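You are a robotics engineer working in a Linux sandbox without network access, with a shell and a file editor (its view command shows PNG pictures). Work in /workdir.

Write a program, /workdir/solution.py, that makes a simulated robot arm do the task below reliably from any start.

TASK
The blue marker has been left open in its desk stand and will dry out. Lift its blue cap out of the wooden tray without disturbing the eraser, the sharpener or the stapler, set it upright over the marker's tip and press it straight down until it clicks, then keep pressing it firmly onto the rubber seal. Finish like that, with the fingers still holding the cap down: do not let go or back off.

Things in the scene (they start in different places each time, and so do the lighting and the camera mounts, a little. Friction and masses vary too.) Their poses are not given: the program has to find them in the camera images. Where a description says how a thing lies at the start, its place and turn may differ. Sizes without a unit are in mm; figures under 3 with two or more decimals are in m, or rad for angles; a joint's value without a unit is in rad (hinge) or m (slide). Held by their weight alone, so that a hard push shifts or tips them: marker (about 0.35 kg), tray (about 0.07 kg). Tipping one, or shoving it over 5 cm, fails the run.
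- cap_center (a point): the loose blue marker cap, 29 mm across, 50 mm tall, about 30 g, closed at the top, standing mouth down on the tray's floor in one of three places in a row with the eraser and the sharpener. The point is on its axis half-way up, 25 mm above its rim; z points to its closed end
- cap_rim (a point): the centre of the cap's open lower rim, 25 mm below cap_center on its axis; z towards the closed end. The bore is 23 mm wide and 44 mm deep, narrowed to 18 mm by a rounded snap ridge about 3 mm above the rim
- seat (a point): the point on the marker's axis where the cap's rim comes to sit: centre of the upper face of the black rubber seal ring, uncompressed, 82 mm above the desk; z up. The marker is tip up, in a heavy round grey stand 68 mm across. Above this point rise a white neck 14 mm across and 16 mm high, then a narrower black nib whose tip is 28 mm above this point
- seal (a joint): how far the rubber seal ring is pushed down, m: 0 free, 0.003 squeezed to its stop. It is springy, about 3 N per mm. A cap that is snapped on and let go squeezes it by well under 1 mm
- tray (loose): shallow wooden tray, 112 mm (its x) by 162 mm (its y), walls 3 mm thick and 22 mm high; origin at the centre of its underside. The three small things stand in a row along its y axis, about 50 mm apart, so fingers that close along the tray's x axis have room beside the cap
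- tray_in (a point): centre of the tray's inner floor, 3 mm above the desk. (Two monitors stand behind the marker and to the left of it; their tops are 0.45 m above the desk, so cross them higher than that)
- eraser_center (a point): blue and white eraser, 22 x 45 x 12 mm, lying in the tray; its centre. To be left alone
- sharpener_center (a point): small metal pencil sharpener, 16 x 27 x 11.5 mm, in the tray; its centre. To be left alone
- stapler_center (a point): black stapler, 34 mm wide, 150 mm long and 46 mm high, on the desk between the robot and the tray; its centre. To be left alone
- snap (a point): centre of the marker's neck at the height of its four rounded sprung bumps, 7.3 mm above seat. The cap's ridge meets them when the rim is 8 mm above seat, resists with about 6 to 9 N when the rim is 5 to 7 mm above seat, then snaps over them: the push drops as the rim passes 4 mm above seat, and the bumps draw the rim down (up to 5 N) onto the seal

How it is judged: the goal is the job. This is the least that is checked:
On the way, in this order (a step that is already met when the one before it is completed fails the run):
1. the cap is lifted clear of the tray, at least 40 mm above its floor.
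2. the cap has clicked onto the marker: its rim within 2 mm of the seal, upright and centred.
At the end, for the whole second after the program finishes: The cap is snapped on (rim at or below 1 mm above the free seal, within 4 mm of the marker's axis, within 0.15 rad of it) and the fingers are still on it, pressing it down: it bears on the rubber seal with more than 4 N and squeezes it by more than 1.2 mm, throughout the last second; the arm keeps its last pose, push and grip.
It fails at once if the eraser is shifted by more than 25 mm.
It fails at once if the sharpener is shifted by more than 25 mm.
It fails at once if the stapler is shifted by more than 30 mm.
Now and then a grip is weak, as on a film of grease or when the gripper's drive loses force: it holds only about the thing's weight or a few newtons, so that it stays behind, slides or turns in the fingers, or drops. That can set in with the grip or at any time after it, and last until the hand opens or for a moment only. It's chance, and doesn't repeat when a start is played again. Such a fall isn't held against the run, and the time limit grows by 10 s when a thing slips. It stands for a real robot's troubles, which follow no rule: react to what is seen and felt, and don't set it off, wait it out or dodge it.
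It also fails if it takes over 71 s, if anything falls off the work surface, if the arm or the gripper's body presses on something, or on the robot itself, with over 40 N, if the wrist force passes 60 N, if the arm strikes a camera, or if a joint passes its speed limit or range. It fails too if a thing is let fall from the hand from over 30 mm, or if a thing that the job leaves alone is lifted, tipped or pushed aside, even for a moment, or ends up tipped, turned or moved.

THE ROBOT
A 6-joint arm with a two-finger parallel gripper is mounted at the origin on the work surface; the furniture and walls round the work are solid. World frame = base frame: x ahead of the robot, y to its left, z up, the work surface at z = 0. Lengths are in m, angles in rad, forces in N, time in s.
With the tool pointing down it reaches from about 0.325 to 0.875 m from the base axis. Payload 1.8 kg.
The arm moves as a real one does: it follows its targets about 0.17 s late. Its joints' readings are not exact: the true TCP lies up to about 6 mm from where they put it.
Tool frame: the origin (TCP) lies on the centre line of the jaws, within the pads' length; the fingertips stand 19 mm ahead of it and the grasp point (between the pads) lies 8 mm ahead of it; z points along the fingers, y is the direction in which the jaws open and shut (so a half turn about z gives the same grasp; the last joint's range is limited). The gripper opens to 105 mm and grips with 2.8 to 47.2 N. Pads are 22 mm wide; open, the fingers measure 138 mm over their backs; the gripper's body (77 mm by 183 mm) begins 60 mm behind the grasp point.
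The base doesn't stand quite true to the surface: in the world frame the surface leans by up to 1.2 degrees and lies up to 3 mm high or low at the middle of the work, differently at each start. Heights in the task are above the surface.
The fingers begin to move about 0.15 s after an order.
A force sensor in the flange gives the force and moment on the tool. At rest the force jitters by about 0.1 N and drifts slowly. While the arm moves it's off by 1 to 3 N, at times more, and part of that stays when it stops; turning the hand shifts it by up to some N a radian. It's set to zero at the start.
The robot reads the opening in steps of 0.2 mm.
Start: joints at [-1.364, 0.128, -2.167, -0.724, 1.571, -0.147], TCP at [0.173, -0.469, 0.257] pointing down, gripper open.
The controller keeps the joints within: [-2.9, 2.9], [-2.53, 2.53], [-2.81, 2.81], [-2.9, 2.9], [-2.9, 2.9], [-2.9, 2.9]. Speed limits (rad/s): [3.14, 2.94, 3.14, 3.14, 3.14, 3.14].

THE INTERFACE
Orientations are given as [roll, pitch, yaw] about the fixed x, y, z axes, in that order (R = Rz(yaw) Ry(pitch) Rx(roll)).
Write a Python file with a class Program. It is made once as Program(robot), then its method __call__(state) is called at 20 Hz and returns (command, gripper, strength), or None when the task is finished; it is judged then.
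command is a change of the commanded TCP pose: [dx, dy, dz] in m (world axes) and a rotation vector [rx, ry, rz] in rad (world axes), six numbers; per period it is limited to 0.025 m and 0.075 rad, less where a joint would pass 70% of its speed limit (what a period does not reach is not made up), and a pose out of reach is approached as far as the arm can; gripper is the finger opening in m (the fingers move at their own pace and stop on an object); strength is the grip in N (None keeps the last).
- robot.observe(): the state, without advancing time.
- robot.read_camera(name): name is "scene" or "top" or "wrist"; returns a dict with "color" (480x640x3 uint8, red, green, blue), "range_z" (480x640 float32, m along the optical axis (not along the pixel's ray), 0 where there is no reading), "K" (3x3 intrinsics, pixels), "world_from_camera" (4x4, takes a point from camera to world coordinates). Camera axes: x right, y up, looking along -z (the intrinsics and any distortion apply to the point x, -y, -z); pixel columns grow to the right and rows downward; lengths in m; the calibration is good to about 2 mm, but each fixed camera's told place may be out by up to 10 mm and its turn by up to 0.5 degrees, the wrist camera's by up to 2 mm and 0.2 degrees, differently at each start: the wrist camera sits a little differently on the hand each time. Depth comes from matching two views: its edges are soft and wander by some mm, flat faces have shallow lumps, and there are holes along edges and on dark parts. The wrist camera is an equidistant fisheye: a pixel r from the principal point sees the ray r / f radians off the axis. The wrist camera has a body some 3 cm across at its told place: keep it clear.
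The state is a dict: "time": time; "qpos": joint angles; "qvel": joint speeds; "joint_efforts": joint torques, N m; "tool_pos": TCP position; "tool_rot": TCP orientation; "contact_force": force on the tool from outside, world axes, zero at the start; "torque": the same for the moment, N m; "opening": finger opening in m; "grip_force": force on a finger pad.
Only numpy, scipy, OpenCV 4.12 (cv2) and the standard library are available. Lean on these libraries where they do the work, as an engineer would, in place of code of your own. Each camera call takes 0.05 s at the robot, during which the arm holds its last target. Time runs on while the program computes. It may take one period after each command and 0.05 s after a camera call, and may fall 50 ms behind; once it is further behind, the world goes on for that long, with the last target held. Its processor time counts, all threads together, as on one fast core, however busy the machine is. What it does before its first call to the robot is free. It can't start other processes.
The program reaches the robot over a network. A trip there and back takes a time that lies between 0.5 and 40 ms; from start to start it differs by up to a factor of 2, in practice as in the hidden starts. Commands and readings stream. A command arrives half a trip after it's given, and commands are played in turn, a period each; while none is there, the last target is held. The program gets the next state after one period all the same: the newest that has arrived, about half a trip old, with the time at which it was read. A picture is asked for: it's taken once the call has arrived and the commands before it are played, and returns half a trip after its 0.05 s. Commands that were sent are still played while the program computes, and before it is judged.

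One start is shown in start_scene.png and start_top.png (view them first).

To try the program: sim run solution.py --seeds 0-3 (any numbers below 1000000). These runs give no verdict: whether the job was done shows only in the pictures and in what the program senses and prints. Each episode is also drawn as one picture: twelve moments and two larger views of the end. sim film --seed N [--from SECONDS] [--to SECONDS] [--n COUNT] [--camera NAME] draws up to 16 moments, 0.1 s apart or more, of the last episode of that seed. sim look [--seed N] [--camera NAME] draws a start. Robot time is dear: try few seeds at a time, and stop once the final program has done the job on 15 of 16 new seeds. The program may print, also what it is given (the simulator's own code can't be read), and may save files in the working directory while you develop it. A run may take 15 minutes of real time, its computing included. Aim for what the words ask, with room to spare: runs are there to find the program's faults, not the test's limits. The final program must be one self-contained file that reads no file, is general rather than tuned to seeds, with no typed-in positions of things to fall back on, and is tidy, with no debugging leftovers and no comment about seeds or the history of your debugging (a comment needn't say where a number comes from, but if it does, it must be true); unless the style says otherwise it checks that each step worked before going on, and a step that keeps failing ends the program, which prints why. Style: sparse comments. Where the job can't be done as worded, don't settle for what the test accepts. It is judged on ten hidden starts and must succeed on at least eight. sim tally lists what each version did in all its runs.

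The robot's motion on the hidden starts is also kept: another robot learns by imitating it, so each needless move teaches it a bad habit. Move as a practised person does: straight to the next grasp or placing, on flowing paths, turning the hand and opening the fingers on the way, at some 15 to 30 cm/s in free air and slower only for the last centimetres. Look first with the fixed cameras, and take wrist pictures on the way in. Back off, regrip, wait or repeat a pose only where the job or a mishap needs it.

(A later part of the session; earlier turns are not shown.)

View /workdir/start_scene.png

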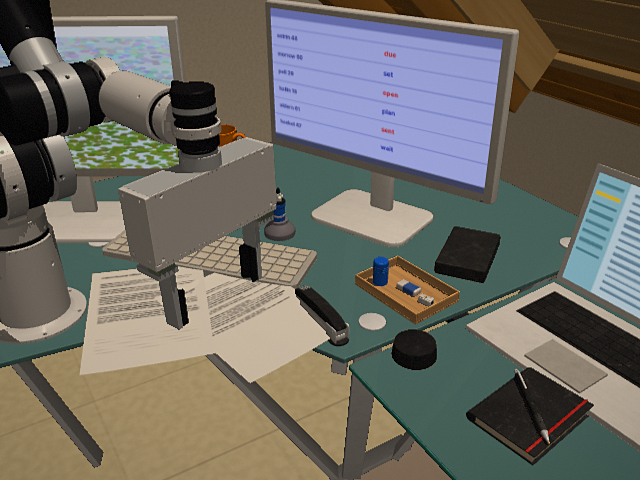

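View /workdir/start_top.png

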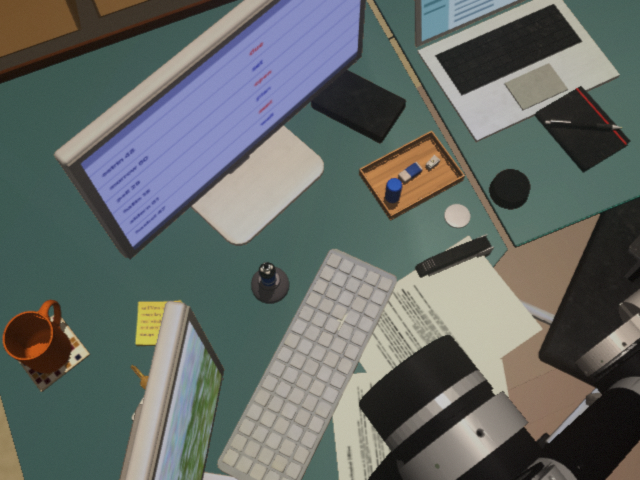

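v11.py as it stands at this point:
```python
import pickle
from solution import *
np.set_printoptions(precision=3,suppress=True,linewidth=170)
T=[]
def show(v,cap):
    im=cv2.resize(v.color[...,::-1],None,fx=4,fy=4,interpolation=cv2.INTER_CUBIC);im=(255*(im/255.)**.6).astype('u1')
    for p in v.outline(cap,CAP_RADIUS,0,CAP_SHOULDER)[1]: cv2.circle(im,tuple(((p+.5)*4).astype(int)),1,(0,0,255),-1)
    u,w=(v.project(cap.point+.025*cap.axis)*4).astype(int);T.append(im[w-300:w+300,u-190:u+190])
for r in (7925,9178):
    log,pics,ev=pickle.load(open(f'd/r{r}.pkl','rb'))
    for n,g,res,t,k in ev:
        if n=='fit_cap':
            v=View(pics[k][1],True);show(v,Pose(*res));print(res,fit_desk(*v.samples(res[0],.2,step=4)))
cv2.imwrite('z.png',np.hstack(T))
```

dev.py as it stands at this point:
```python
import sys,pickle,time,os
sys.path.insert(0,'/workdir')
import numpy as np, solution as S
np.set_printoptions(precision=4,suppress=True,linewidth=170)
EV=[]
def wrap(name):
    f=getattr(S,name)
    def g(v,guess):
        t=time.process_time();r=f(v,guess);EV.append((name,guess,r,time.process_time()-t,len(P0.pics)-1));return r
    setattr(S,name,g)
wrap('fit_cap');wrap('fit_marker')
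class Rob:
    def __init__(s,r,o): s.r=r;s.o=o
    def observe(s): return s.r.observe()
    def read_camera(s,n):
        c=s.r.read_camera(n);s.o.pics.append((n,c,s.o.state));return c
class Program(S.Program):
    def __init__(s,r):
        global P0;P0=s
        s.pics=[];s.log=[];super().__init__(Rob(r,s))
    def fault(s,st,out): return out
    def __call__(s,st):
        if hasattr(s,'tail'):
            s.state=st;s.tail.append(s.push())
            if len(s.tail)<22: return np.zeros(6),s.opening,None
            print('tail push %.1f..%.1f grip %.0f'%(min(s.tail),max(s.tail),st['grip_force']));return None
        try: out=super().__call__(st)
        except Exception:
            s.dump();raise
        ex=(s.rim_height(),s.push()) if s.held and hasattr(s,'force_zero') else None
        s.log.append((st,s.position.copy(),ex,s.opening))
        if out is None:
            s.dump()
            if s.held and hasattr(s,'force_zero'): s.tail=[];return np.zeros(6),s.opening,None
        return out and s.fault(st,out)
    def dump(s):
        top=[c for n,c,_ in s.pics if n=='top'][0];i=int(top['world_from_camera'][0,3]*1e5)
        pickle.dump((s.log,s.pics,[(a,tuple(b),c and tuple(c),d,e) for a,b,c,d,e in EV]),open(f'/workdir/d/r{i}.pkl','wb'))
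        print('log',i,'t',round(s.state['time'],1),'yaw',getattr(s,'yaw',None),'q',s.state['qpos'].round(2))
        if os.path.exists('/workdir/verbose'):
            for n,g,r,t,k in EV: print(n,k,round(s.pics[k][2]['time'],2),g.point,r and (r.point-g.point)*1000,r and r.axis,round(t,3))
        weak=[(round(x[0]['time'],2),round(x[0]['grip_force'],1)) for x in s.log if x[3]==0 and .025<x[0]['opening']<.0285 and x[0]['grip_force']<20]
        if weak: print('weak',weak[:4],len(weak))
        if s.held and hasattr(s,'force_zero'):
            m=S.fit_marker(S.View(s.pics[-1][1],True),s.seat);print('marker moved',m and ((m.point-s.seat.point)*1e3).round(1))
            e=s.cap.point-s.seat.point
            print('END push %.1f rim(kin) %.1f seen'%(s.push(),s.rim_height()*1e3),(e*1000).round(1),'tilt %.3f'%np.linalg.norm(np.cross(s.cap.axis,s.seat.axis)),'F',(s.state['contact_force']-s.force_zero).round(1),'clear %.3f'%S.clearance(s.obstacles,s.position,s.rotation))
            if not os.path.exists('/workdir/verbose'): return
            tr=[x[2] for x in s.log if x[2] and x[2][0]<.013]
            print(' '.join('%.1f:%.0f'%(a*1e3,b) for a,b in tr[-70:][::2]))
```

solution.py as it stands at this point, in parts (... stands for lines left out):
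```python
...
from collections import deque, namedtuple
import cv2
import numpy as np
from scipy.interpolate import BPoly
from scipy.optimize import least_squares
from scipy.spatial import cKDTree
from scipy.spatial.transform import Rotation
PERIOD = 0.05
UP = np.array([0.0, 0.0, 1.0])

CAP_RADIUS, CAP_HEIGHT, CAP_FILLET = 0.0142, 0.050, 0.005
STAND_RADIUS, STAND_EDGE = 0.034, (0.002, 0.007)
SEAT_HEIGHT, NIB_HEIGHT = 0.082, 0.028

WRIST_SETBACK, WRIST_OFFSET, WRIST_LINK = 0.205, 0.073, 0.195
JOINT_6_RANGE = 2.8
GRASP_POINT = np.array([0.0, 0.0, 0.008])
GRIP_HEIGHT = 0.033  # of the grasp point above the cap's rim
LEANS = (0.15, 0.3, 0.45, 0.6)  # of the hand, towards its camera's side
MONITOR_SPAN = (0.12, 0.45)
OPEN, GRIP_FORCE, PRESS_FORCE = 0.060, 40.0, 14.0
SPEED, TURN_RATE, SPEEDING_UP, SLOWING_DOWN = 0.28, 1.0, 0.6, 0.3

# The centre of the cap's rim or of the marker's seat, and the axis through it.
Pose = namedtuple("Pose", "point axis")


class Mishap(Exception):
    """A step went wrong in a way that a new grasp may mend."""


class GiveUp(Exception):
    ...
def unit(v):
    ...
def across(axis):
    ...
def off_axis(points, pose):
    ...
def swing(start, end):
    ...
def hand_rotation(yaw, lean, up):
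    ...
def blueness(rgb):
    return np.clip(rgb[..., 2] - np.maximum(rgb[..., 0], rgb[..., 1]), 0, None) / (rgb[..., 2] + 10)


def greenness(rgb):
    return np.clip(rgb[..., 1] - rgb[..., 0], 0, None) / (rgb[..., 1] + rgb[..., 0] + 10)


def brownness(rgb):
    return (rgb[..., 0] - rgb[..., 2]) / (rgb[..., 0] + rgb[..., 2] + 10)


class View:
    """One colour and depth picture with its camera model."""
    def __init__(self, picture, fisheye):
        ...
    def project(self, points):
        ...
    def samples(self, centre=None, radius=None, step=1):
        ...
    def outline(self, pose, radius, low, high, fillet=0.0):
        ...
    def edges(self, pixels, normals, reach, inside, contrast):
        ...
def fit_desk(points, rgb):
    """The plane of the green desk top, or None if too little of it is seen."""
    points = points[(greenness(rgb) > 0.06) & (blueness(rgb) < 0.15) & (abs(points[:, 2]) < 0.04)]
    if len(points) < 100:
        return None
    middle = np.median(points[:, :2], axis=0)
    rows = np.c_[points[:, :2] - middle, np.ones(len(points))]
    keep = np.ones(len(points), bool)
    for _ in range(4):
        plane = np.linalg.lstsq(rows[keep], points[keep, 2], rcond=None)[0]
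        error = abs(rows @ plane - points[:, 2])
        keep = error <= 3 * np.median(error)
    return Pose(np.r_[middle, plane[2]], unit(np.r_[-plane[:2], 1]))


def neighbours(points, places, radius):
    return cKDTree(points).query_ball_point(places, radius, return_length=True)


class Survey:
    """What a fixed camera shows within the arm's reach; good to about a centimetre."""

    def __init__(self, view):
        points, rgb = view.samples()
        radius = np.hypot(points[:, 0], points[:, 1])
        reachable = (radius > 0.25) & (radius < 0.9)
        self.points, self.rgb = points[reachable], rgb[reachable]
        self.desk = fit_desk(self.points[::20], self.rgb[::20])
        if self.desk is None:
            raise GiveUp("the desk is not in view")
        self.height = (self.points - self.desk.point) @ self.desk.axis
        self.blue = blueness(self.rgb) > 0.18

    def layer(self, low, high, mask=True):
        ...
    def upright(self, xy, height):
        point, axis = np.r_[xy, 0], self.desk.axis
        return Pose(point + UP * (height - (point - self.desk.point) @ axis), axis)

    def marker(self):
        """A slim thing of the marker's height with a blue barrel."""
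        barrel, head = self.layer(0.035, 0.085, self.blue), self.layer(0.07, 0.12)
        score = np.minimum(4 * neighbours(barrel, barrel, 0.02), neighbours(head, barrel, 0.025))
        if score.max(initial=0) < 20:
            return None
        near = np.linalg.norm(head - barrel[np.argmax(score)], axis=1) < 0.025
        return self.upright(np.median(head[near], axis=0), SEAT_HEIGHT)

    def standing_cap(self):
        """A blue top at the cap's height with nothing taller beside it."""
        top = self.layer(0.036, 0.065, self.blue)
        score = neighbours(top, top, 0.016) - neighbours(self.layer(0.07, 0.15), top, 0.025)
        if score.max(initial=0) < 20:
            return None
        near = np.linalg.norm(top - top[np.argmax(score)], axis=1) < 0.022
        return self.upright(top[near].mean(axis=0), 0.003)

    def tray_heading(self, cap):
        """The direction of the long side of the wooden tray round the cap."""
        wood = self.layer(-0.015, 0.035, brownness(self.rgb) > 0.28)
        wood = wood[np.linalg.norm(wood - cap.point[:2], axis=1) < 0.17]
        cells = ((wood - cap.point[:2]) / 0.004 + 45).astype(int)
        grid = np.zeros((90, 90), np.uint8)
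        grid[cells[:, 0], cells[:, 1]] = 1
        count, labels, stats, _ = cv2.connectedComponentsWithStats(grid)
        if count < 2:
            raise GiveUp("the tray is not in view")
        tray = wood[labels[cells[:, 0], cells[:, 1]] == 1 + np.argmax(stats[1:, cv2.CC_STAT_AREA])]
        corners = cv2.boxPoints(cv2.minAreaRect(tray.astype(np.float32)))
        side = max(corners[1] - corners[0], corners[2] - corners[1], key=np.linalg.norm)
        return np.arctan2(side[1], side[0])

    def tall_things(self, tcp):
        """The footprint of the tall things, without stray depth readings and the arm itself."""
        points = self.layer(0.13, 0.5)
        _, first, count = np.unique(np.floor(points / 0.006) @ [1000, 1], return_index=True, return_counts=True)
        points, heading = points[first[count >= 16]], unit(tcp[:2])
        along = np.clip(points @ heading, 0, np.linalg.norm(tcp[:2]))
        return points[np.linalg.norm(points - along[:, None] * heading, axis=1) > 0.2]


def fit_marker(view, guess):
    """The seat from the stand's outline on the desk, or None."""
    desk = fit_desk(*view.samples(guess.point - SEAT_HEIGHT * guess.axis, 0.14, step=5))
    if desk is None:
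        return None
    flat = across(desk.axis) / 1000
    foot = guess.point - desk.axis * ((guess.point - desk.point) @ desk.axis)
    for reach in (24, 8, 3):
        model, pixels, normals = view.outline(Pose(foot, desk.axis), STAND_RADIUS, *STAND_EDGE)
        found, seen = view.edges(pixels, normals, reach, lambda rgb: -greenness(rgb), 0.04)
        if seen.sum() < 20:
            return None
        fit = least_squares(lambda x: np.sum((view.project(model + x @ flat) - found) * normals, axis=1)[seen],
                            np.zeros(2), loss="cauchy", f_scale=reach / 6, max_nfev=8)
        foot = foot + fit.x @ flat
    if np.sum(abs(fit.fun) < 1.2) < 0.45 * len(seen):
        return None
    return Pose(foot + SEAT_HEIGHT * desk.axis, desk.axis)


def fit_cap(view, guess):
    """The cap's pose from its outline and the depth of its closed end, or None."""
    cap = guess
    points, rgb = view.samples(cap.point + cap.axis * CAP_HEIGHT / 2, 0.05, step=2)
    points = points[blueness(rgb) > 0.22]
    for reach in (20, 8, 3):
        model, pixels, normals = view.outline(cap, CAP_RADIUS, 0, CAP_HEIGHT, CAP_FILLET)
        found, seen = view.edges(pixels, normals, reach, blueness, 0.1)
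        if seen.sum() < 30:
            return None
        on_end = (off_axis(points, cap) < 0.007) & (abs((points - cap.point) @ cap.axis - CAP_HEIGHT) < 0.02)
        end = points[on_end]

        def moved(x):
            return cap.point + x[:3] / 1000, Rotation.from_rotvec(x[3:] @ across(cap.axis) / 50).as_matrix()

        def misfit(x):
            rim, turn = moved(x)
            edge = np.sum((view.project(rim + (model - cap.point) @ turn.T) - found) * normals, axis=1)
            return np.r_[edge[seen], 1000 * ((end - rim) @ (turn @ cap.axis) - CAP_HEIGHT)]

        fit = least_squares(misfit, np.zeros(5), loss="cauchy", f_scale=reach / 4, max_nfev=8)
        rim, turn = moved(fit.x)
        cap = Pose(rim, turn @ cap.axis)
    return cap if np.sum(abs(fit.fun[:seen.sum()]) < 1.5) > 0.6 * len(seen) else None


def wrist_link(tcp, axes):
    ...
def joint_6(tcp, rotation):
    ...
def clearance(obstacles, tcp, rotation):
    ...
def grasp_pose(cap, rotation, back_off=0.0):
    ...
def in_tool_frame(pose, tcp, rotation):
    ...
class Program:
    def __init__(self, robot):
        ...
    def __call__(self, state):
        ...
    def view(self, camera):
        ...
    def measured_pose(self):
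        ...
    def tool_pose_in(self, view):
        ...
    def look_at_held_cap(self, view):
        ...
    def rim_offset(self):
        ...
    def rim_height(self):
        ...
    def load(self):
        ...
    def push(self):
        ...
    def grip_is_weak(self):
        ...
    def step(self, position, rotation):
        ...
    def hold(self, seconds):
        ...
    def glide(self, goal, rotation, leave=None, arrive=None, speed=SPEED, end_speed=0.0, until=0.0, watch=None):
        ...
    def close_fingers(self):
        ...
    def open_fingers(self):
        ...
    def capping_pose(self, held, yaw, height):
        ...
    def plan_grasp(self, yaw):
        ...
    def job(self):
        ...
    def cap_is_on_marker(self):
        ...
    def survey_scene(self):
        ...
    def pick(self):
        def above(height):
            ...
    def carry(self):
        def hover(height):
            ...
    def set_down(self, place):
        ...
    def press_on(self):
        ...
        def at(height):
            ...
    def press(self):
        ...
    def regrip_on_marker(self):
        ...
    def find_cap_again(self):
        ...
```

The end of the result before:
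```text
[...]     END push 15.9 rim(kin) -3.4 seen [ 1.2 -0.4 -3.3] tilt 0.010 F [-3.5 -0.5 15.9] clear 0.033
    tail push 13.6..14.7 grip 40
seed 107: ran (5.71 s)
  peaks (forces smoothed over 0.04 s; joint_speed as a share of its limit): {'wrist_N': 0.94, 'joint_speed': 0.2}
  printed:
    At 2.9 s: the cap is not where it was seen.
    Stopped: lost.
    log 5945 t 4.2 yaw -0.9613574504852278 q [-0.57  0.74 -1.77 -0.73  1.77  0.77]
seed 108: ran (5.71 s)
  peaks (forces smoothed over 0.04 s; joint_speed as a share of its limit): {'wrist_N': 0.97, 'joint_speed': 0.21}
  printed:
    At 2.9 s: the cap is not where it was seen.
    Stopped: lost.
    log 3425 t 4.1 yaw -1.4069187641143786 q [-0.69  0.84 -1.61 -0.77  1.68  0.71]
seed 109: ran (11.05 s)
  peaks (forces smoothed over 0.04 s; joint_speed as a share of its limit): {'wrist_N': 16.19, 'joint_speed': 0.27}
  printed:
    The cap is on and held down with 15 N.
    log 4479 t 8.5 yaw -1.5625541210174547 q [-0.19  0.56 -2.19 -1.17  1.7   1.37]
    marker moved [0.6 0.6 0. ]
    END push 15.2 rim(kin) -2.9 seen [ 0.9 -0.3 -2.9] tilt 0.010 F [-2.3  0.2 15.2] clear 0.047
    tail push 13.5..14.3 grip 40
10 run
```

```bash
cd /workdir; cat > v11.py <<'E'
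import pickle,sys
from solution import *
np.set_printoptions(precision=3,suppress=True,linewidth=170)
T=[]
def show(v,cap,col=(0,0,255),im=None):
    if im is None: im=cv2.resize(v.color[...,::-1],None,fx=3,fy=3,interpolation=cv2.INTER_CUBIC)
    for p in v.outline(cap,CAP_RADIUS,0,CAP_HEIGHT,CAP_FILLET)[1]: cv2.circle(im,tuple(((p+.5)*3).astype(int)),1,col,-1)
    return im
for r in sys.argv[1:]:
    log,pics,ev=pickle.load(open(f'd/r{r}.pkl','rb'));row=[]
    for n,g,res,t,k in ev[:4]:
        v=View(pics[k][1],True);g=Pose(*g);im=show(v,g);res=fit_cap(v,g)
        if res: show(v,res,(0,255,0),im)
        u,w=(v.project(g.point+.025*g.axis)*3).astype(int);row.append(im[w-200:w+200,u-200:u+200]);print(r,g.point,res)
    T.append(np.hstack(row))
cv2.imwrite('z.png',np.vstack(T))
E
python3 v11.py 5916 5945 3425
```

View /workdir/z.png

```text
5916 [ 0.601 -0.226 -0.003] None
5916 [ 0.601 -0.226 -0.003] None
5916 [ 0.601 -0.226 -0.003] None
5916 [ 0.601 -0.226 -0.003] None
5945 [ 0.574 -0.236 -0.004] None
5945 [ 0.574 -0.236 -0.004] None
5945 [ 0.574 -0.236 -0.004] None
5945 [ 0.574 -0.236 -0.004] None
3425 [ 0.585 -0.36  -0.005] None
3425 [ 0.585 -0.36  -0.005] None
3425 [ 0.585 -0.36  -0.005] None
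3425 [ 0.585 -0.36  -0.005] None
```

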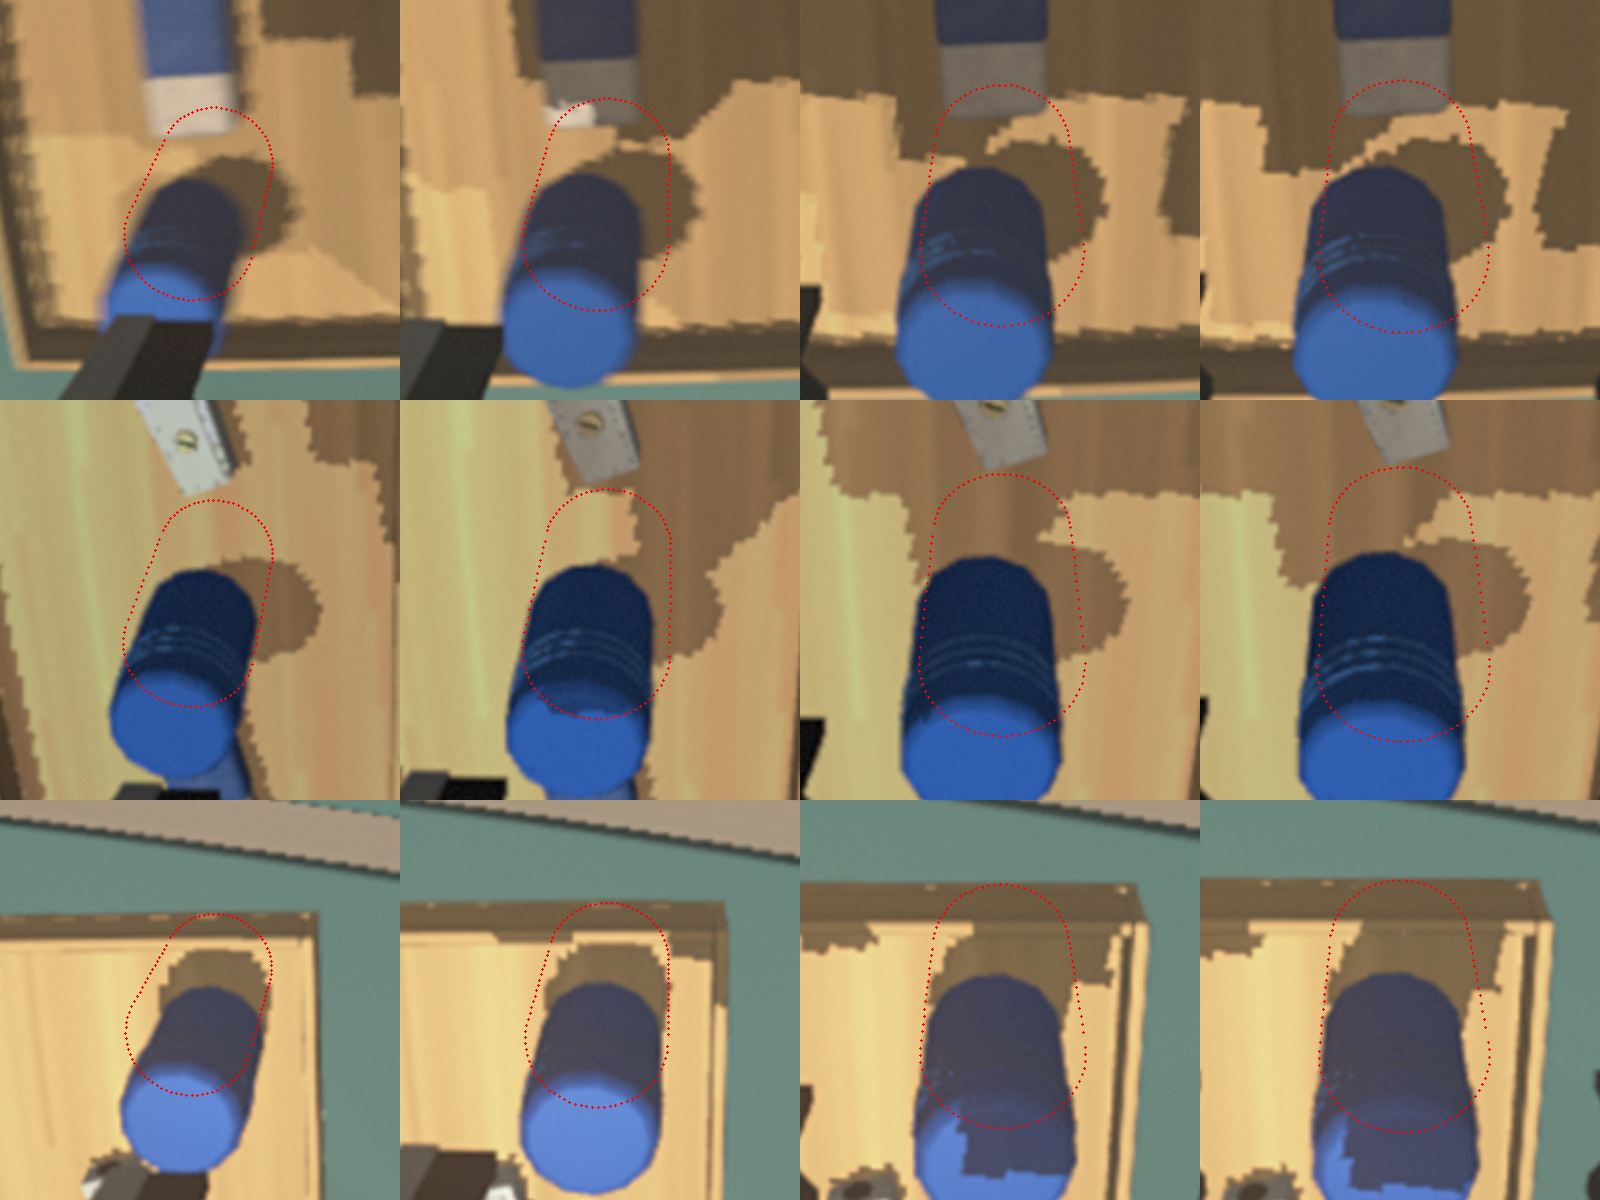

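```bash
cd /workdir; python3 - <<'E'
s=open('solution.py').read()
def between(a,b,new):
    global s
    i=s.index(a);j=s.index(b,i) if b else len(s);s=s[:i]+new+s[j:]
between("WRIST_SETBACK, WRIST_OFFSET","# The centre of",'''WRIST_SETBACK, WRIST_OFFSET, WRIST_LINK = 0.205, 0.073, 0.195
GRASP_POINT = np.array([0.0, 0.0, 0.008])
MONITOR_SPAN = (0.12, 0.45)

GRIP_HEIGHT = 0.033  # of the grasp point above the cap's rim
LEANS = (0.15, 0.3, 0.45, 0.6)  # of the hand from the cap's axis, towards its camera's side
LYING_LEAN = np.pi / 4
OPEN, OPEN_NARROW = 0.060, 0.044
GRIP_FORCE, PRESS_FORCE = 40.0, 13.0
SPEED, TURN_RATE, SPEEDING_UP, SLOWING_DOWN = 0.28, 1.0, 0.6, 0.3

''')
between("def swing","def brownness",'''def height_above(points, pose):
    return (points - pose.point) @ pose.axis


def gap_xy(a, b):
    return np.linalg.norm(a[..., :2] - b[..., :2], axis=-1)


def heading(v):
    return np.arctan2(v[1], v[0])


def swing(start, end):
    """The shortest rotation from one direction to another."""
    return Rotation.align_vectors(end, start)[0]


def neighbours(points, places, radius):
    return cKDTree(points).query_ball_point(places, radius, return_length=True)


def thinned(points, cell):
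    return points[np.unique(np.floor(points / cell) @ [1e6, 1e3, 1], return_index=True)[1]]


def middle_of(cap):
    return cap.point + cap.axis * CAP_HEIGHT / 2


def is_lying(cap):
    return cap.axis[2] < 0.7


def blueness(rgb):
    return np.maximum((rgb[..., 2] - np.maximum(rgb[..., 0], rgb[..., 1])) / (rgb[..., 2] + 10), -0.08)


def greenness(rgb):
    return np.maximum((rgb[..., 1] - rgb[..., 0]) / (rgb[..., 1] + rgb[..., 0] + 10), 0)


''')
between("def neighbours(points, places, radius):\n    return cKDTree(points).query_ball_point(places, radius, return_length=True)\n\n\nclass Survey","class Survey","")
s=s.replace("(greenness(rgb) > 0.06)","(greenness(rgb) > 0.05)")
s=s.replace("self.height = (self.points - self.desk.point) @ self.desk.axis","self.height = height_above(self.points, self.desk)")
s=s.replace('''        point, axis = np.r_[xy, 0], self.desk.axis
        return Pose(point + UP * (height - (point - self.desk.point) @ axis), axis)''','''        return Pose(np.r_[xy, height - height_above(np.r_[xy, 0], self.desk)], self.desk.axis)''')
s=s.replace('''    def tray_heading''','''    def fallen_cap(self, seat):
        """The place of the largest blue thing that is higher than the eraser, apart from the marker."""
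        blue = self.layer(0.017, 0.075, self.blue)
        blue = blue[gap_xy(blue, seat.point) > 0.03]
        score = neighbours(blue, blue, 0.025)
        return self.upright(blue[np.argmax(score)], CAP_RADIUS).point if score.max(initial=0) >= 30 else None

    def tray_heading''')
s=s.replace("wood[np.linalg.norm(wood - cap.point[:2], axis=1) < 0.17]","wood[gap_xy(wood, cap.point) < 0.17]")
s=s.replace('''        side = max(corners[1] - corners[0], corners[2] - corners[1], key=np.linalg.norm)
        return np.arctan2(side[1], side[0])''','''        return heading(max(corners[1] - corners[0], corners[2] - corners[1], key=np.linalg.norm))''')
s=s.replace("near = np.linalg.norm(head - barrel[np.argmax(score)], axis=1) < 0.025","near = gap_xy(head, barrel[np.argmax(score)]) < 0.025")
s=s.replace("near = np.linalg.norm(top - top[np.argmax(score)], axis=1) < 0.022","near = gap_xy(top, top[np.argmax(score)]) < 0.022")
between("        points, heading = points[first","def fit_marker",'''        points, arm = points[first[count >= 16]], unit(tcp[:2])
        along = np.clip(points @ arm, 0, np.linalg.norm(tcp[:2]))
        return points[gap_xy(points, along[:, None] * arm) > 0.2]

    def low_things(self, cap):
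        """Points on the marker, the stapler and the like."""
        keep = (self.height > 0.028) & (self.height < 0.11) & (gap_xy(self.points, cap.point) > 0.035)
        points = thinned(self.points[keep], 0.005)
        return points[neighbours(points, points, 0.01) >= 8]


''')
s=s.replace("guess.point - desk.axis * ((guess.point - desk.point) @ desk.axis)","guess.point - desk.axis * height_above(guess.point, desk)")
between("def fit_cap",None,'''def fit_cap(view, cap):
    """Refine the cap's pose from its outline and depth; the pose or None, and the misfit in pixels."""
    points, rgb = view.samples(middle_of(cap), 0.05, step=2)
    points = points[blueness(rgb) > 0.1]
    for reach in (16, 6, 3):
        model, pixels, normals = view.outline(cap, CAP_RADIUS, 0, CAP_HEIGHT, CAP_FILLET)
        found, seen = view.edges(pixels, normals, reach, blueness, 0.08)
        if seen.sum() < 30:
            return None, np.inf
        sight = unit(view.origin - middle_of(cap))
        level, sideways = height_above(points, cap), (points - cap.point) @ unit(np.cross(sight, cap.axis))
        on_end = (off_axis(points, cap) < 0.007) & (abs(level - CAP_HEIGHT) < 0.02)
        on_side = (off_axis(points, cap) < 0.025) & (abs(level - 0.022) < 0.012) & (abs(sideways) < 0.005)
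        end_in_view = sight @ cap.axis > 0.45
        face = points[on_end if end_in_view else on_side]
        tilts = across(cap.axis) / 50

        def moved(x):
            turn = Rotation.from_rotvec(x[3:] @ tilts).as_matrix()
            return Pose(cap.point + x[:3] / 1000, turn @ cap.axis), turn

        def misfit(x):
            pose, turn = moved(x)
            edge = np.sum((view.project(pose.point + (model - cap.point) @ turn.T) - found) * normals, axis=1)
            depth = height_above(face, pose) - CAP_HEIGHT if end_in_view else off_axis(face, pose) - CAP_RADIUS
            return np.r_[edge[seen], 1000 * depth]

        fit = least_squares(misfit, np.zeros(5), loss="cauchy", f_scale=reach / 4, max_nfev=8)
        cap = moved(fit.x)[0]
    errors = np.full(len(seen), 2.0)
    errors[seen] = np.minimum(abs(fit.fun[:seen.sum()]), 2.0)
    return cap if np.mean(errors < 1.5) > 0.65 else None, errors.mean()


def locate_cap(view, near, radius, seat):
    """The pose of the loose cap, standing or lying, within radius of a place; None if it is not seen."""
    points, rgb = view.samples(near, 1.3 * radius + 0.03, step=3)
    barrel = (off_axis(points, seat) < 0.025) & (height_above(points, seat) < 0)
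    points = points[(blueness(rgb) > 0.1) & (gap_xy(points, near) < radius) & ~barrel & (points[:, 2] < 0.16)]
    level = height_above(points, seat) + SEAT_HEIGHT
    points = points[level > 0.019]
    if len(points) < 20:
        return None
    some = points[::len(points) // 100 + 1]
    points = points[np.linalg.norm(points - some[np.argmax(neighbours(points, some, 0.02))], axis=1) < 0.045]
    level = points @ seat.axis
    top = np.percentile(level, 90)
    crest = points[abs(level - top) < 0.004]
    centre = crest.mean(axis=0)
    along = np.linalg.eigh(np.cov((crest - centre).T))[1][:, -1]
    if np.ptp(np.percentile(crest @ along, [3, 97])) < 0.031:
        guesses = [Pose(centre - CAP_HEIGHT * seat.axis, seat.axis)]
    else:
        centre = centre - CAP_RADIUS * seat.axis
        guesses = [Pose(centre - axis * CAP_HEIGHT / 2, axis) for axis in (along, -along)]
    cap = min((fit_cap(view, guess) for guess in guesses), key=lambda fit: fit[1])[0]
    if cap and np.linalg.norm(cap.axis - seat.axis) < 0.1:
        return Pose(middle_of(cap) - seat.axis * CAP_HEIGHT / 2, seat.axis)
    return cap


def hand_rotation(yaw, lean, up):
    return swing(UP, up) * Rotation.from_euler("xyz", [np.pi, lean, yaw])


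def planned_hold(lean):
    """The cap's pose in the tool frame after a grasp with this lean."""
    axis = -np.array([np.sin(lean), 0, np.cos(lean)])
    return Pose(GRASP_POINT - GRIP_HEIGHT * axis, axis)


def grasp_pose(cap, rotation, back_off=0.0):
    rise = back_off + (0.005 if is_lying(cap) else 0)  # keeps the fingertips off the desk
    return cap.point + GRIP_HEIGHT * cap.axis + rise * UP - rotation.apply(GRASP_POINT), rotation


def in_tool_frame(pose, tcp, rotation):
    return Pose(rotation.inv().apply(pose.point - tcp), rotation.inv().apply(pose.axis))


def wrist_link(tcp, axes):
    """The place of the wrist and the direction of the link that carries it."""
    wrist = tcp - WRIST_SETBACK * axes[:, 2]
    joint_1 = heading(wrist) - np.arcsin(WRIST_OFFSET / np.hypot(*wrist[:2]))
    return wrist, unit(np.cross(axes[:, 2], [-np.sin(joint_1), np.cos(joint_1), 0]))


def joint_6(tcp, rotation):
    axes = rotation.as_matrix()
    return -heading(wrist_link(tcp, axes)[1] @ axes)


def reachable(tcp, rotation):
    wrist, link = wrist_link(tcp, rotation.as_matrix())
    joint_4 = wrist - WRIST_LINK * link
    return abs(joint_6(tcp, rotation)) < 2.8 and joint_4[2] > 0.1 and 0.16 < np.hypot(*joint_4[:2]) < 0.66


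def box_distance(points, centre, half_size):
    beyond = abs(points - centre) - half_size
    return np.linalg.norm(np.maximum(beyond, 0), axis=1) + np.minimum(beyond.max(axis=1), 0)


def clearance(obstacles, tcp, rotation, opening=None):
    """The least gap from obstacle points to the hand and wrist, with the fingers if opening is given."""
    axes = rotation.as_matrix()
    local = (obstacles - tcp) @ axes
    wrist, link = wrist_link(tcp, axes)
    along = np.clip((obstacles - wrist) @ link, -WRIST_LINK, 0)
    gaps = [box_distance(local, [0, 0, -0.105], [0.039, 0.092, 0.053]),
            np.linalg.norm(local - [0.071, 0, -0.136], axis=1) - 0.02,
            np.linalg.norm(obstacles - wrist - along[:, None] * link, axis=1) - 0.036]
    if opening:
        gaps += [box_distance(local, [0, side * (opening / 2 + 0.008), -0.017], [0.011, 0.009, 0.036])
                 for side in (-1, 1)]
    return np.min(gaps, initial=1.0)


class Program:
    def __init__(self, robot):
        self.robot = robot
        self.opening = OPEN
        self.velocity = np.zeros(3)
        self.held = None  # the cap's pose in the tool frame
        self.camera_error = None
        self.forces = deque(maxlen=4)
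        self.steps = self.job()

    def __call__(self, state):
        self.state = state
        self.forces.append(state["contact_force"])
        try:
            command = next(self.steps, None)
        except GiveUp as reason:
            print(f"Stopped: {reason}.")
            return None
        return None if command is None else (command, self.opening, GRIP_FORCE)

    # Seeing and feeling

    def view(self, camera):
        return View(self.robot.read_camera(camera), fisheye=camera == "wrist")

    def measured_pose(self):
        return self.state["tool_pos"], Rotation.from_euler("xyz", self.state["tool_rot"])

    def look_at_held_cap(self, view):
        rotation = Rotation.from_matrix(view.axes) * self.mount_rotation.inv()
        tcp = view.origin - rotation.apply(self.mount_point)
        point, axis = tcp + rotation.apply(self.held.point), rotation.apply(self.held.axis)
        grip = point + GRIP_HEIGHT * axis
        for slide, twist in ((0, 0), (-0.012, 0), (0.012, 0), (0.024, 0), (0, 0.35), (0, -0.35)):
            guess = Rotation.from_rotvec(rotation.apply([0, twist, 0])).apply(axis)
            if cap := fit_cap(view, Pose(grip - (GRIP_HEIGHT + slide) * guess, guess))[0]:
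                turned = np.linalg.norm(cap.axis - axis) > 0.06  # less may be the fit's own error
                self.cap = cap if turned else Pose(cap.point, axis)
                self.held = in_tool_frame(self.cap, tcp, rotation)
                return
        yield from self.hold(0.2)
        raise GiveUp("the cap cannot be made out between the fingers")

    def rim_offset(self):
        tcp, rotation = self.measured_pose()
        return tcp + rotation.apply(self.held.point) - self.seat.point

    def rim_height(self):
        return self.rim_offset() @ self.seat.axis

    def zero_force(self):
        self.force_zero = np.mean(self.forces, axis=0)

    def load(self):
        return self.state["contact_force"] - self.force_zero

    def push(self):
        return self.load() @ self.seat.axis

    def grip_is_weak(self):
        return self.state["grip_force"] < GRIP_FORCE / 3

    def cap_is_on_marker(self):
        return np.linalg.norm(self.cap.point - self.seat.point) < 0.022

    # Moving

    def step(self, position, rotation):
        if self.held and self.state["opening"] < 1.4 * CAP_RADIUS:
            raise Mishap("the cap slipped out of the fingers")
        command = np.r_[position - self.position, (rotation * self.rotation.inv()).as_rotvec()]
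        self.position, self.rotation, self.velocity = position, rotation, command[:3] / PERIOD
        yield command

    def hold(self, seconds):
        for _ in range(round(seconds / PERIOD)):
            yield from self.step(self.position, self.rotation)

    def glide(self, goal, rotation, leave=None, arrive=None, speed=SPEED, end_speed=0.0, until=0.0, watch=None):
        """Follow a curve to goal, turning on the way, until only `until` of it is left.

        `leave` and `arrive` are the curve's handles at its ends; `watch` may end the move early.
        """
        start, pace = self.position, np.linalg.norm(self.velocity)
        third = (goal - start) / 3
        if leave is None:
            leave = self.velocity / pace * np.linalg.norm(third) if pace > 0.02 else third
        handles = np.array([start, start + leave, goal - third if arrive is None else goal + arrive, goal])
        path = BPoly(handles[:, None], [0, 1])(np.linspace(0, 1, 80))
        marks = np.r_[0, np.cumsum(np.linalg.norm(np.diff(path, axis=0), axis=1))]
        done, left = 0.0, max(marks[-1], 1e-4)
        first, turn = self.rotation, (rotation * self.rotation.inv()).as_rotvec()
        if abs(joint_6(goal, rotation) - joint_6(start, first)) > np.pi:  # the short way would pass the joint's stop
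            turn -= 2 * np.pi * unit(turn)
        turn_length = max(left - 0.1, 0.7 * left)
        speed = min(speed, TURN_RATE * turn_length / (1.3 * np.linalg.norm(turn) + 1e-9))
        while left > until and not (watch and watch()):
            braking = np.sqrt(end_speed ** 2 + 2 * SLOWING_DOWN * left) - SLOWING_DOWN * PERIOD / 2
            pace = min(speed, pace + SPEEDING_UP * PERIOD, max(braking, 0.01))
            done, left = done + pace * PERIOD, left - pace * PERIOD
            share = min(done / turn_length, 1)
            yield from self.step(np.array([np.interp(done, marks, c) for c in path.T]),
                                 Rotation.from_rotvec(turn * share ** 2 * (3 - 2 * share)) * first)

    def cross_to(self, goal, rotation, **options):
        """Glide over the things on the desk to a pose above them."""
        rise = max(goal[2] - self.position[2], 0)
        if rise > 0.04:
            yield from self.glide(self.position + (rise - 0.03) * UP, self.rotation, end_speed=0.12)
        yield from self.glide(goal, rotation, leave=0.03 * UP, arrive=0.03 * UP, **options)

    def close_fingers(self):
        self.opening = 0.0
        openings = deque(maxlen=3)
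        for _ in range(round(2 / PERIOD)):
            yield from self.hold(PERIOD)
            openings.append(self.state["opening"])
            if len(openings) == 3 and max(openings) < 0.04 and np.ptp(openings) < 0.0005:
                break
        if abs(self.state["opening"] - 2 * CAP_RADIUS) > 0.005:
            raise Mishap("the fingers did not close on the cap")
        self.held = in_tool_frame(self.cap, *self.measured_pose())

    def open_fingers(self):
        self.held, self.opening = None, OPEN_NARROW
        for _ in range(round(1 / PERIOD)):
            if self.state["opening"] > OPEN_NARROW - 0.004:
                break
            yield from self.hold(PERIOD)

    # Planning

    def capping_pose(self, held, yaw, height):
        """The tool pose that puts the held cap on the marker's axis, `height` above the seat."""
        rotation = hand_rotation(yaw, 0, self.seat.axis) * swing(held.axis, -UP)
        return self.seat.point + height * self.seat.axis - rotation.apply(held.point), rotation

    def plan_capping(self, lean):
        """The least turn from the tray that keeps the hand well clear of the monitors: cost and yaw."""
        nearby = self.obstacles[gap_xy(self.obstacles, self.seat.point) < 0.3]
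        best = (np.inf, self.tray_yaw)
        for turn in sorted(np.arange(-1.5, 0.5, 0.1), key=abs):
            effort = 3 * lean + abs(turn)
            if effort >= best[0]:
                break
            pose = self.capping_pose(planned_hold(lean), self.tray_yaw + turn, 0)
            if reachable(*pose):
                best = min(best, (effort + 100 * max(0.03 - clearance(nearby, *pose), 0), self.tray_yaw + turn))
        return best

    def grasp_cost(self, cap, rotation, clutter):
        pose = grasp_pose(cap, rotation)
        if not reachable(*pose):
            return np.inf
        gap = min(clearance(self.obstacles, *pose) - 0.008, clearance(clutter, *pose, OPEN_NARROW))
        turn = abs(joint_6(*pose) - self.state["qpos"][5])
        return turn + 200 * max(0.012 - gap, 0) if gap > 0.001 else np.inf

    def slanting_grasp(self, cap):
        """The rotation that takes a lying cap from its closed end, so that it can be stood up."""
        return hand_rotation(heading(-cap.axis), LYING_LEAN - np.pi / 2, self.seat.axis)

    def plan_new_grasp(self, view):
        """Choose how to take the cap from where it fell, and whether it must first be laid elsewhere."""
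        cap = self.cap
        points, _ = view.samples(step=3)
        on_cap = (off_axis(points, cap) < CAP_RADIUS + 0.006) & (abs(height_above(points, cap) - 0.025) < 0.031)
        points = thinned(points[~on_cap & (np.linalg.norm(points - view.origin, axis=1) > 0.18)], 0.004)
        points = points[(neighbours(points, points, 0.008) >= 8) & (gap_xy(points, cap.point) < 0.3)]
        level = height_above(points, self.seat) + SEAT_HEIGHT
        floor = middle_of(cap)[2] - (CAP_RADIUS if is_lying(cap) else CAP_HEIGHT / 2)
        clutter = np.vstack([self.clutter, points[(level > 0.005) & (level < 0.12)]])
        above_floor = clutter[clutter[:, 2] > floor + 0.005]

        self.lay_down = None
        if is_lying(cap):
            options = [(self.slanting_grasp(cap), LYING_LEAN)]
            if self.grasp_cost(cap, options[0][0], above_floor) == np.inf:
                options = [(hand_rotation(heading(sign * cap.axis), lean, self.seat.axis), LYING_LEAN)
                           for sign in (-1, 1) for lean in (0, -0.3, 0.3)]
                self.lay_down = self.free_place(points[abs(level) < 0.003], clutter)
        else:
            options = [(hand_rotation(self.tray_yaw + turn, lean, cap.axis), lean)
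                       for turn in np.arange(-1.5, 3, 0.3) for lean in LEANS]
        costs = [self.grasp_cost(cap, rotation, above_floor) + self.capping[lean][0] for rotation, lean in options]
        if min(costs) == np.inf:
            raise GiveUp("there is no room to grasp the cap where it fell")
        self.grasp_rotation, self.lean = options[np.argmin(costs)]

    def free_place(self, bare, clutter):
        """A pose for the lying cap on bare desk that leaves room for a slanting grasp."""
        spots = thinned(bare, [0.025, 0.025, 1])
        spots = spots[(neighbours(clutter[:, :2], spots[:, :2], 0.04) == 0) & (neighbours(bare, spots, 0.04) > 200)]
        spots = spots[np.argsort(gap_xy(spots, self.cap.point))[:25]]
        axes = [np.array([np.cos(angle), np.sin(angle), 0]) for angle in np.arange(0, 2 * np.pi, np.pi / 4)]
        places = [Pose(spot + (CAP_RADIUS + 0.001) * UP - axis * CAP_HEIGHT / 2, axis)
                  for spot in spots for axis in axes]
        costs = [self.grasp_cost(place, self.slanting_grasp(place), clutter) + 5 * gap_xy(place.point, self.cap.point)
                 for place in places]
        if min(costs, default=np.inf) == np.inf:
            raise GiveUp("there is no free place to turn the fallen cap")
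        return places[np.argmin(costs)]

    # The job

    def job(self):
        self.position, self.rotation = self.measured_pose()
        yield from self.survey_scene()
        for _ in range(5):
            try:
                if self.cap_is_on_marker():
                    yield from self.regrip_on_marker()
                else:
                    yield from self.pick()
                    if self.lay_down:
                        yield from self.turn_lying_cap()
                        yield from self.pick()
                    yield from self.carry()
                    yield from self.lower_over_neck()
                yield from self.press_home()
                return
            except Mishap as mishap:
                print(f"At {self.state['time']:.1f} s: {mishap}.")
                yield from self.find_cap_again()
        raise GiveUp("five grasps in a row went wrong")

    def survey_scene(self):
        wrist = self.view("wrist")
        self.mount_point = self.rotation.inv().apply(wrist.origin - self.position)
        self.mount_rotation = self.rotation.inv() * Rotation.from_matrix(wrist.axes)
        top, scene = Survey(self.view("top")), Survey(self.view("scene"))
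        from_top, from_scene = top.standing_cap(), scene.standing_cap()
        survey, self.cap = (top, from_top) if from_top else (scene, from_scene)
        if not self.cap:
            raise GiveUp("the cap is not in view")
        yaw = self.rotation.as_euler("xyz")[2]
        self.tray_yaw = yaw + (survey.tray_heading(self.cap) - yaw + np.pi / 2) % np.pi - np.pi / 2

        seen = top.tall_things(self.position)
        shift = (from_top.point - from_scene.point)[:2] if from_top and from_scene else 0
        more = scene.tall_things(self.position) + shift
        footprint = np.vstack([seen, more[neighbours(seen, more, 0.04) == 0]])
        self.obstacles = np.vstack([np.c_[footprint, np.full(len(footprint), z)]
                                    for z in np.linspace(*MONITOR_SPAN, 12)])
        self.clutter = top.low_things(self.cap)

        self.seat = top.marker() or scene.marker()
        if not self.seat:  # the hand may be hiding it
            rotation = hand_rotation(self.tray_yaw, LEANS[0], self.cap.axis)
            yield from self.glide(*grasp_pose(self.cap, rotation, 0.14), until=0.1)
            self.seat = Survey(self.view("scene")).marker()
        if not self.seat:
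            raise GiveUp("the marker is not in view")
        self.capping = {lean: self.plan_capping(lean) for lean in (*LEANS, LYING_LEAN)}
        self.lean, self.lay_down = min(LEANS, key=self.capping.get), None
        self.grasp_rotation = hand_rotation(self.tray_yaw, self.lean, self.cap.axis)

    def correct_survey(self, view, cap):
        """Shift all that the fixed cameras saw by their error at the cap, and take the desk's slope anew."""
        desk = fit_desk(*view.samples(cap.point, 0.25, step=8)) or self.seat
        self.camera_error = error = cap.point - self.cap.point
        self.seat = Pose(self.seat.point + error, desk.axis)
        self.obstacles, self.clutter = self.obstacles + error, self.clutter + error
        self.grasp_rotation = hand_rotation(self.tray_yaw, self.lean, desk.axis)
        return Pose(middle_of(cap) - desk.axis * CAP_HEIGHT / 2, desk.axis)

    def pick(self):
        def above(height):
            return grasp_pose(self.cap, self.grasp_rotation, height)

        first_time = self.camera_error is None
        turn = (self.grasp_rotation * self.rotation.inv()).magnitude()
        if first_time or turn > 0.1 or gap_xy(above(0)[0], self.position) > 0.006:
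            if first_time:
                yield from self.glide(*above(0.04), arrive=0.1 * UP, end_speed=0.08, until=0.05)
            else:
                crossing = turn > 0.2 or gap_xy(above(0)[0], self.position) > 0.04
                yield from self.cross_to(*above(0.12 if crossing else 0.06), end_speed=0.1)
                yield from self.glide(*above(0.05), end_speed=0.05)
            for distance in (0.025, 0.0, 0.0):
                view = self.view("wrist")
                cap = locate_cap(view, middle_of(self.cap), 0.05, self.seat)
                if cap and cap.axis @ self.cap.axis > 0.97:
                    break
                yield from self.glide(*above(0.04), end_speed=0.03, until=distance)
            else:
                raise Mishap("the cap is not as it was seen")
            self.cap = self.correct_survey(view, cap) if first_time else cap
            yield from self.glide(*above(0.03), arrive=0.02 * UP, end_speed=0.12)
        yield from self.glide(*above(0))
        yield from self.close_fingers()

    def carry(self):
        def hover(height):
            return self.capping_pose(self.held, self.capping[self.lean][1], NIB_HEIGHT + height)

        source = self.cap
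        approach = dict(arrive=0.06 * UP, end_speed=0.05, until=0.05)
        if is_lying(source) or gap_xy(source.point, self.seat.point) < 0.12:
            yield from self.glide(self.position + 0.09 * UP, self.rotation, end_speed=0.15, watch=self.grip_is_weak)
        lift = max(0.185 - self.position[2], 0.03)
        yield from self.glide(*hover(0.02), leave=lift * UP, watch=self.grip_is_weak, **approach)
        if self.grip_is_weak() and np.linalg.norm(self.position - hover(0.02)[0]) > 0.06:
            yield from self.hold(0.25)
            yield from self.look_at_held_cap(self.view("wrist"))
            if gap_xy(self.cap.point, source.point) < 0.05:
                yield from self.set_down(source, self.grasp_rotation)
                raise Mishap("the grip went weak")
            yield from self.glide(*hover(0.02), leave=0.03 * UP, **approach)
        for _ in range(5):
            before = hover(0)[0]
            view = self.view("wrist")
            yield from self.look_at_held_cap(view)
            seat = fit_marker(view, self.seat)
            self.seat = seat or self.seat
            aim = hover(0)[0]
            if seat and max(gap_xy(aim, self.position), np.linalg.norm(aim - before)) < 0.003:
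                return
            yield from self.glide(*hover(0.015), arrive=0.015 * UP, end_speed=0.05)
        raise GiveUp("the cap could not be lined up with the marker")

    def lower_over_neck(self):
        def at(height):
            return self.capping_pose(self.held, self.capping[self.lean][1], height)

        yield from self.glide(*at(0.024), arrive=0.008 * self.seat.axis, speed=0.06, end_speed=0.04)
        self.zero_force()
        yield from self.glide(*at(0.011), speed=0.04, end_speed=0.02, watch=lambda: self.push() > 5)

    def press_home(self):
        firm = yield from self.press()
        yield from self.look_at_held_cap(self.view("wrist"))
        height = height_above(self.cap.point, self.seat)
        if height > 0.013 or off_axis(self.cap.point, self.seat) > 0.012:
            raise Mishap("the cap did not go over the neck")
        if not firm:
            raise Mishap("the grip did not hold the push")
        if height > 0.002 or np.linalg.norm(self.cap.axis - self.seat.axis) > 0.1:
            raise Mishap("the cap is not seated")
        print(f"The cap is on and held down with {self.push():.0f} N.")

    def press(self):
        """Push along the marker's axis, giving way to side loads; true once the push is firm and steady."""
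        axis, steady = self.seat.axis, 0
        for _ in range(round(6 / PERIOD)):
            height, push = self.rim_height(), self.push()
            if height < -0.008 or (height < 0.011 and self.grip_is_weak()) or (height > 0.012 and push > 6):
                break
            wanted = PRESS_FORCE + (5 if height > 0.001 else 0)
            steady = steady + 1 if push > 0.8 * wanted else 0
            if steady >= 6:
                return True
            sideways = -0.1 * (self.rim_offset() - height * axis)
            if height < 0.009:
                sideways += 4e-5 * (self.load() - push * axis)
            down = np.clip(1 - push / wanted, -0.3, 1) * 0.012 * PERIOD
            yield from self.step(self.position + sideways - down * axis, self.rotation)
        return False

    # Recovering

    def set_down(self, place, rotation):
        rotation = swing(rotation.apply(self.held.axis), place.axis) * rotation
        goal = place.point - rotation.apply(self.held.point)
        self.zero_force()
        yield from self.glide(goal, rotation, arrive=0.3 * np.linalg.norm(goal - self.position) * UP, speed=0.07,
                              watch=lambda: self.push() > 5)
        yield from self.hold(0.15)
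        self.cap = place

    def turn_lying_cap(self):
        place, self.lay_down = self.lay_down, None
        rotation = Rotation.from_rotvec((heading(place.axis) - heading(self.cap.axis)) * UP) * self.rotation
        yield from self.cross_to(place.point - rotation.apply(self.held.point) + 0.11 * UP, rotation, end_speed=0.1)
        yield from self.glide(self.position - 0.09 * UP, rotation, end_speed=0.05)
        yield from self.set_down(place, rotation)
        yield from self.open_fingers()
        self.grasp_rotation = self.slanting_grasp(place)

    def regrip_on_marker(self):
        yaw = self.capping[self.lean][1]
        rotation = self.capping_pose(planned_hold(self.lean), yaw, 0)[1]
        if gap_xy(self.position, self.cap.point) > 0.02:
            yield from self.cross_to(*grasp_pose(self.cap, rotation, 0.04))
        yield from self.glide(*grasp_pose(self.cap, rotation), speed=0.1)
        yield from self.hold(0.1)
        self.zero_force()
        yield from self.close_fingers()
        yield from self.look_at_held_cap(self.view("wrist"))
        yield from self.glide(*self.capping_pose(self.held, yaw, self.rim_height()), speed=0.02)

    def find_cap_again(self):
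        before = self.cap
        yield from self.open_fingers()
        near, radius = self.position * [1, 1, 0.5], 0.2
        for attempt in range(4):
            view = self.view("wrist")
            if cap := locate_cap(view, near, radius, self.seat):
                break
            if attempt == 0:  # the hand may be hiding it
                yield from self.glide(self.position + 0.07 * UP, self.rotation)
            else:
                near, radius = self.place_of_fallen_cap(), 0.08
                yield from self.cross_to(*self.lookout(near, attempt))
            yield from self.hold(0.2)
        else:
            raise GiveUp("the cap was not found again")
        self.cap = cap
        unmoved = np.linalg.norm(cap.point - before.point) < 0.01 and cap.axis @ before.axis > 0.99
        if not unmoved and not self.cap_is_on_marker():
            self.plan_new_grasp(view)

    def place_of_fallen_cap(self):
        for camera in ("top", "scene"):
            place = Survey(self.view(camera)).fallen_cap(self.seat)
            if place is not None:
                return place
        raise GiveUp("no camera sees the fallen cap")

    def lookout(self, place, attempt):
        """A pose clear of the monitors from which the wrist camera sees a place on the desk."""
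        poses = [(place + 0.16 * UP + back * unit(place * [-1, -1, 0]), hand_rotation(self.tray_yaw - turn, 0, UP))
                 for back in (0.03 * attempt, 0.12) for turn in (0, 0.5, 1)]
        for pose in poses:
            if reachable(*pose) and clearance(self.obstacles, *pose) > 0.03:
                return pose
        raise GiveUp("the cap fell out of reach")
''')
open('solution.py','w').write(s)
s=open('dev.py').read()
s=s.replace("r=f(v,guess);EV.append((name,guess,r,","r=f(v,guess);EV.append((name,guess,r[0] if name=='fit_cap' else r,").replace("'yaw',getattr(s,'yaw',None)","'lean',s.lean,'yaw %.2f'%s.capping[s.lean][1]")
open('dev.py','w').write(s)
E
cat > t3.py <<'E'
import pickle,glob,time
from solution import *
np.set_printoptions(precision=3,suppress=True,linewidth=170)
for f in sorted(glob.glob('d/r*')):
    log,pics,ev=pickle.load(open(f,'rb'))
    class R: read_camera=lambda s,n:[c for m,c,_ in pics if m==n][0]
    p=Program(R());t=time.process_time();p(pics[0][2]);t=time.process_time()-t
    v=View(pics[3][1],True);t2=time.process_time();c=locate_cap(v,middle_of(p.cap),.05,p.seat);t2=time.process_time()-t2
    print(f,round(t,2),round(t2,3),p.lean,len(p.clutter),c and ((c.point-p.cap.point)*1e3,c.axis,round(fit_cap(v,c)[1],2)),[round(fit_cap(View(pics[k][1],True),Pose(*g))[1],2) for n,g,r,_,k in ev[1:] if n=='fit_cap' and r])
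E
python3 t3.py | sed 's/np.float64//g;s/array//g'
```

```text
d/r2537.pkl 0.64 0.11 0.15 2824 (([4.902, 7.557, 4.298]), ([-0.015, -0.012,  1.   ]), (0.57)) [(0.61), (0.52), (0.61)]
d/r2892.pkl 0.73 0.129 0.15 2746 (([-1.912,  5.864, 10.119]), ([-0.018,  0.012,  1.   ]), (0.38)) [(0.58), (0.51), (0.56)]
d/r3425.pkl 0.61 0.111 0.15 2605 (([-1.189, 16.441,  7.43 ]), ([-0.014, -0.005,  1.   ]), (0.25)) []
d/r3749.pkl 0.85 0.029 0.6 2521 (([ 5.447, -6.57 , -3.031]), ([-0.017,  0.006,  1.   ]), (0.18)) [(0.38), (0.28), (0.35), (0.36), (0.46)]
d/r4479.pkl 0.68 0.113 0.15 2784 (([ 1.046, 18.199,  4.438]), ([-0.004,  0.028,  1.   ]), (0.58)) [(1.13), (0.41), (0.44), (0.49)]
d/r4877.pkl 0.61 0.082 0.15 2476 (([  0.182, -10.694,   9.954]), ([-0.01 , -0.011,  1.   ]), (0.35)) [(0.53), (0.41), (0.45)]
d/r5916.pkl 0.7 0.14 0.15 2524 None []
d/r5945.pkl 0.86 0.019 0.3 2658 (([ 1.044, 17.229,  3.9  ]), ([0.005, 0.013, 1.   ]), (0.35)) []
d/r6212.pkl 0.88 0.029 0.3 2899 (([12.738, -3.998,  9.482]), ([ 0.013, -0.01 ,  1.   ]), (0.23)) [(0.52), (0.46), (0.5)]
d/r6681.pkl 0.71 0.062 0.3 2023 (([ 4.03 ,  9.794, -4.186]), ([-0.004,  0.02 ,  1.   ]), (0.25)) [(0.66), (0.46), (0.48)]
d/r7661.pkl 0.69 0.097 0.15 2488 (([-10.57 ,  -5.721,   8.705]), ([ 0.006, -0.005,  1.   ]), (0.27)) [(0.58), (0.51), (0.56)]
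d/r7925.pkl 0.72 0.094 0.15 2677 (([-1.903,  2.745, -2.603]), ([ 0.003, -0.011,  1.   ]), (0.27)) [(0.55), (0.43), (0.51)]
d/r8261.pkl 0.55 0.111 0.15 1971 (([ -6.471,  -3.202, -12.835]), ([-0.005, -0.015,  1.   ]), (0.25)) [(0.71), (0.6), (0.66)]
d/r9178.pkl 0.71 0.057 0.3 2876 (([10.551,  4.846,  6.429]), ([0.017, 0.004, 1.   ]), (0.53)) [(0.64), (0.45), (0.53)]
```

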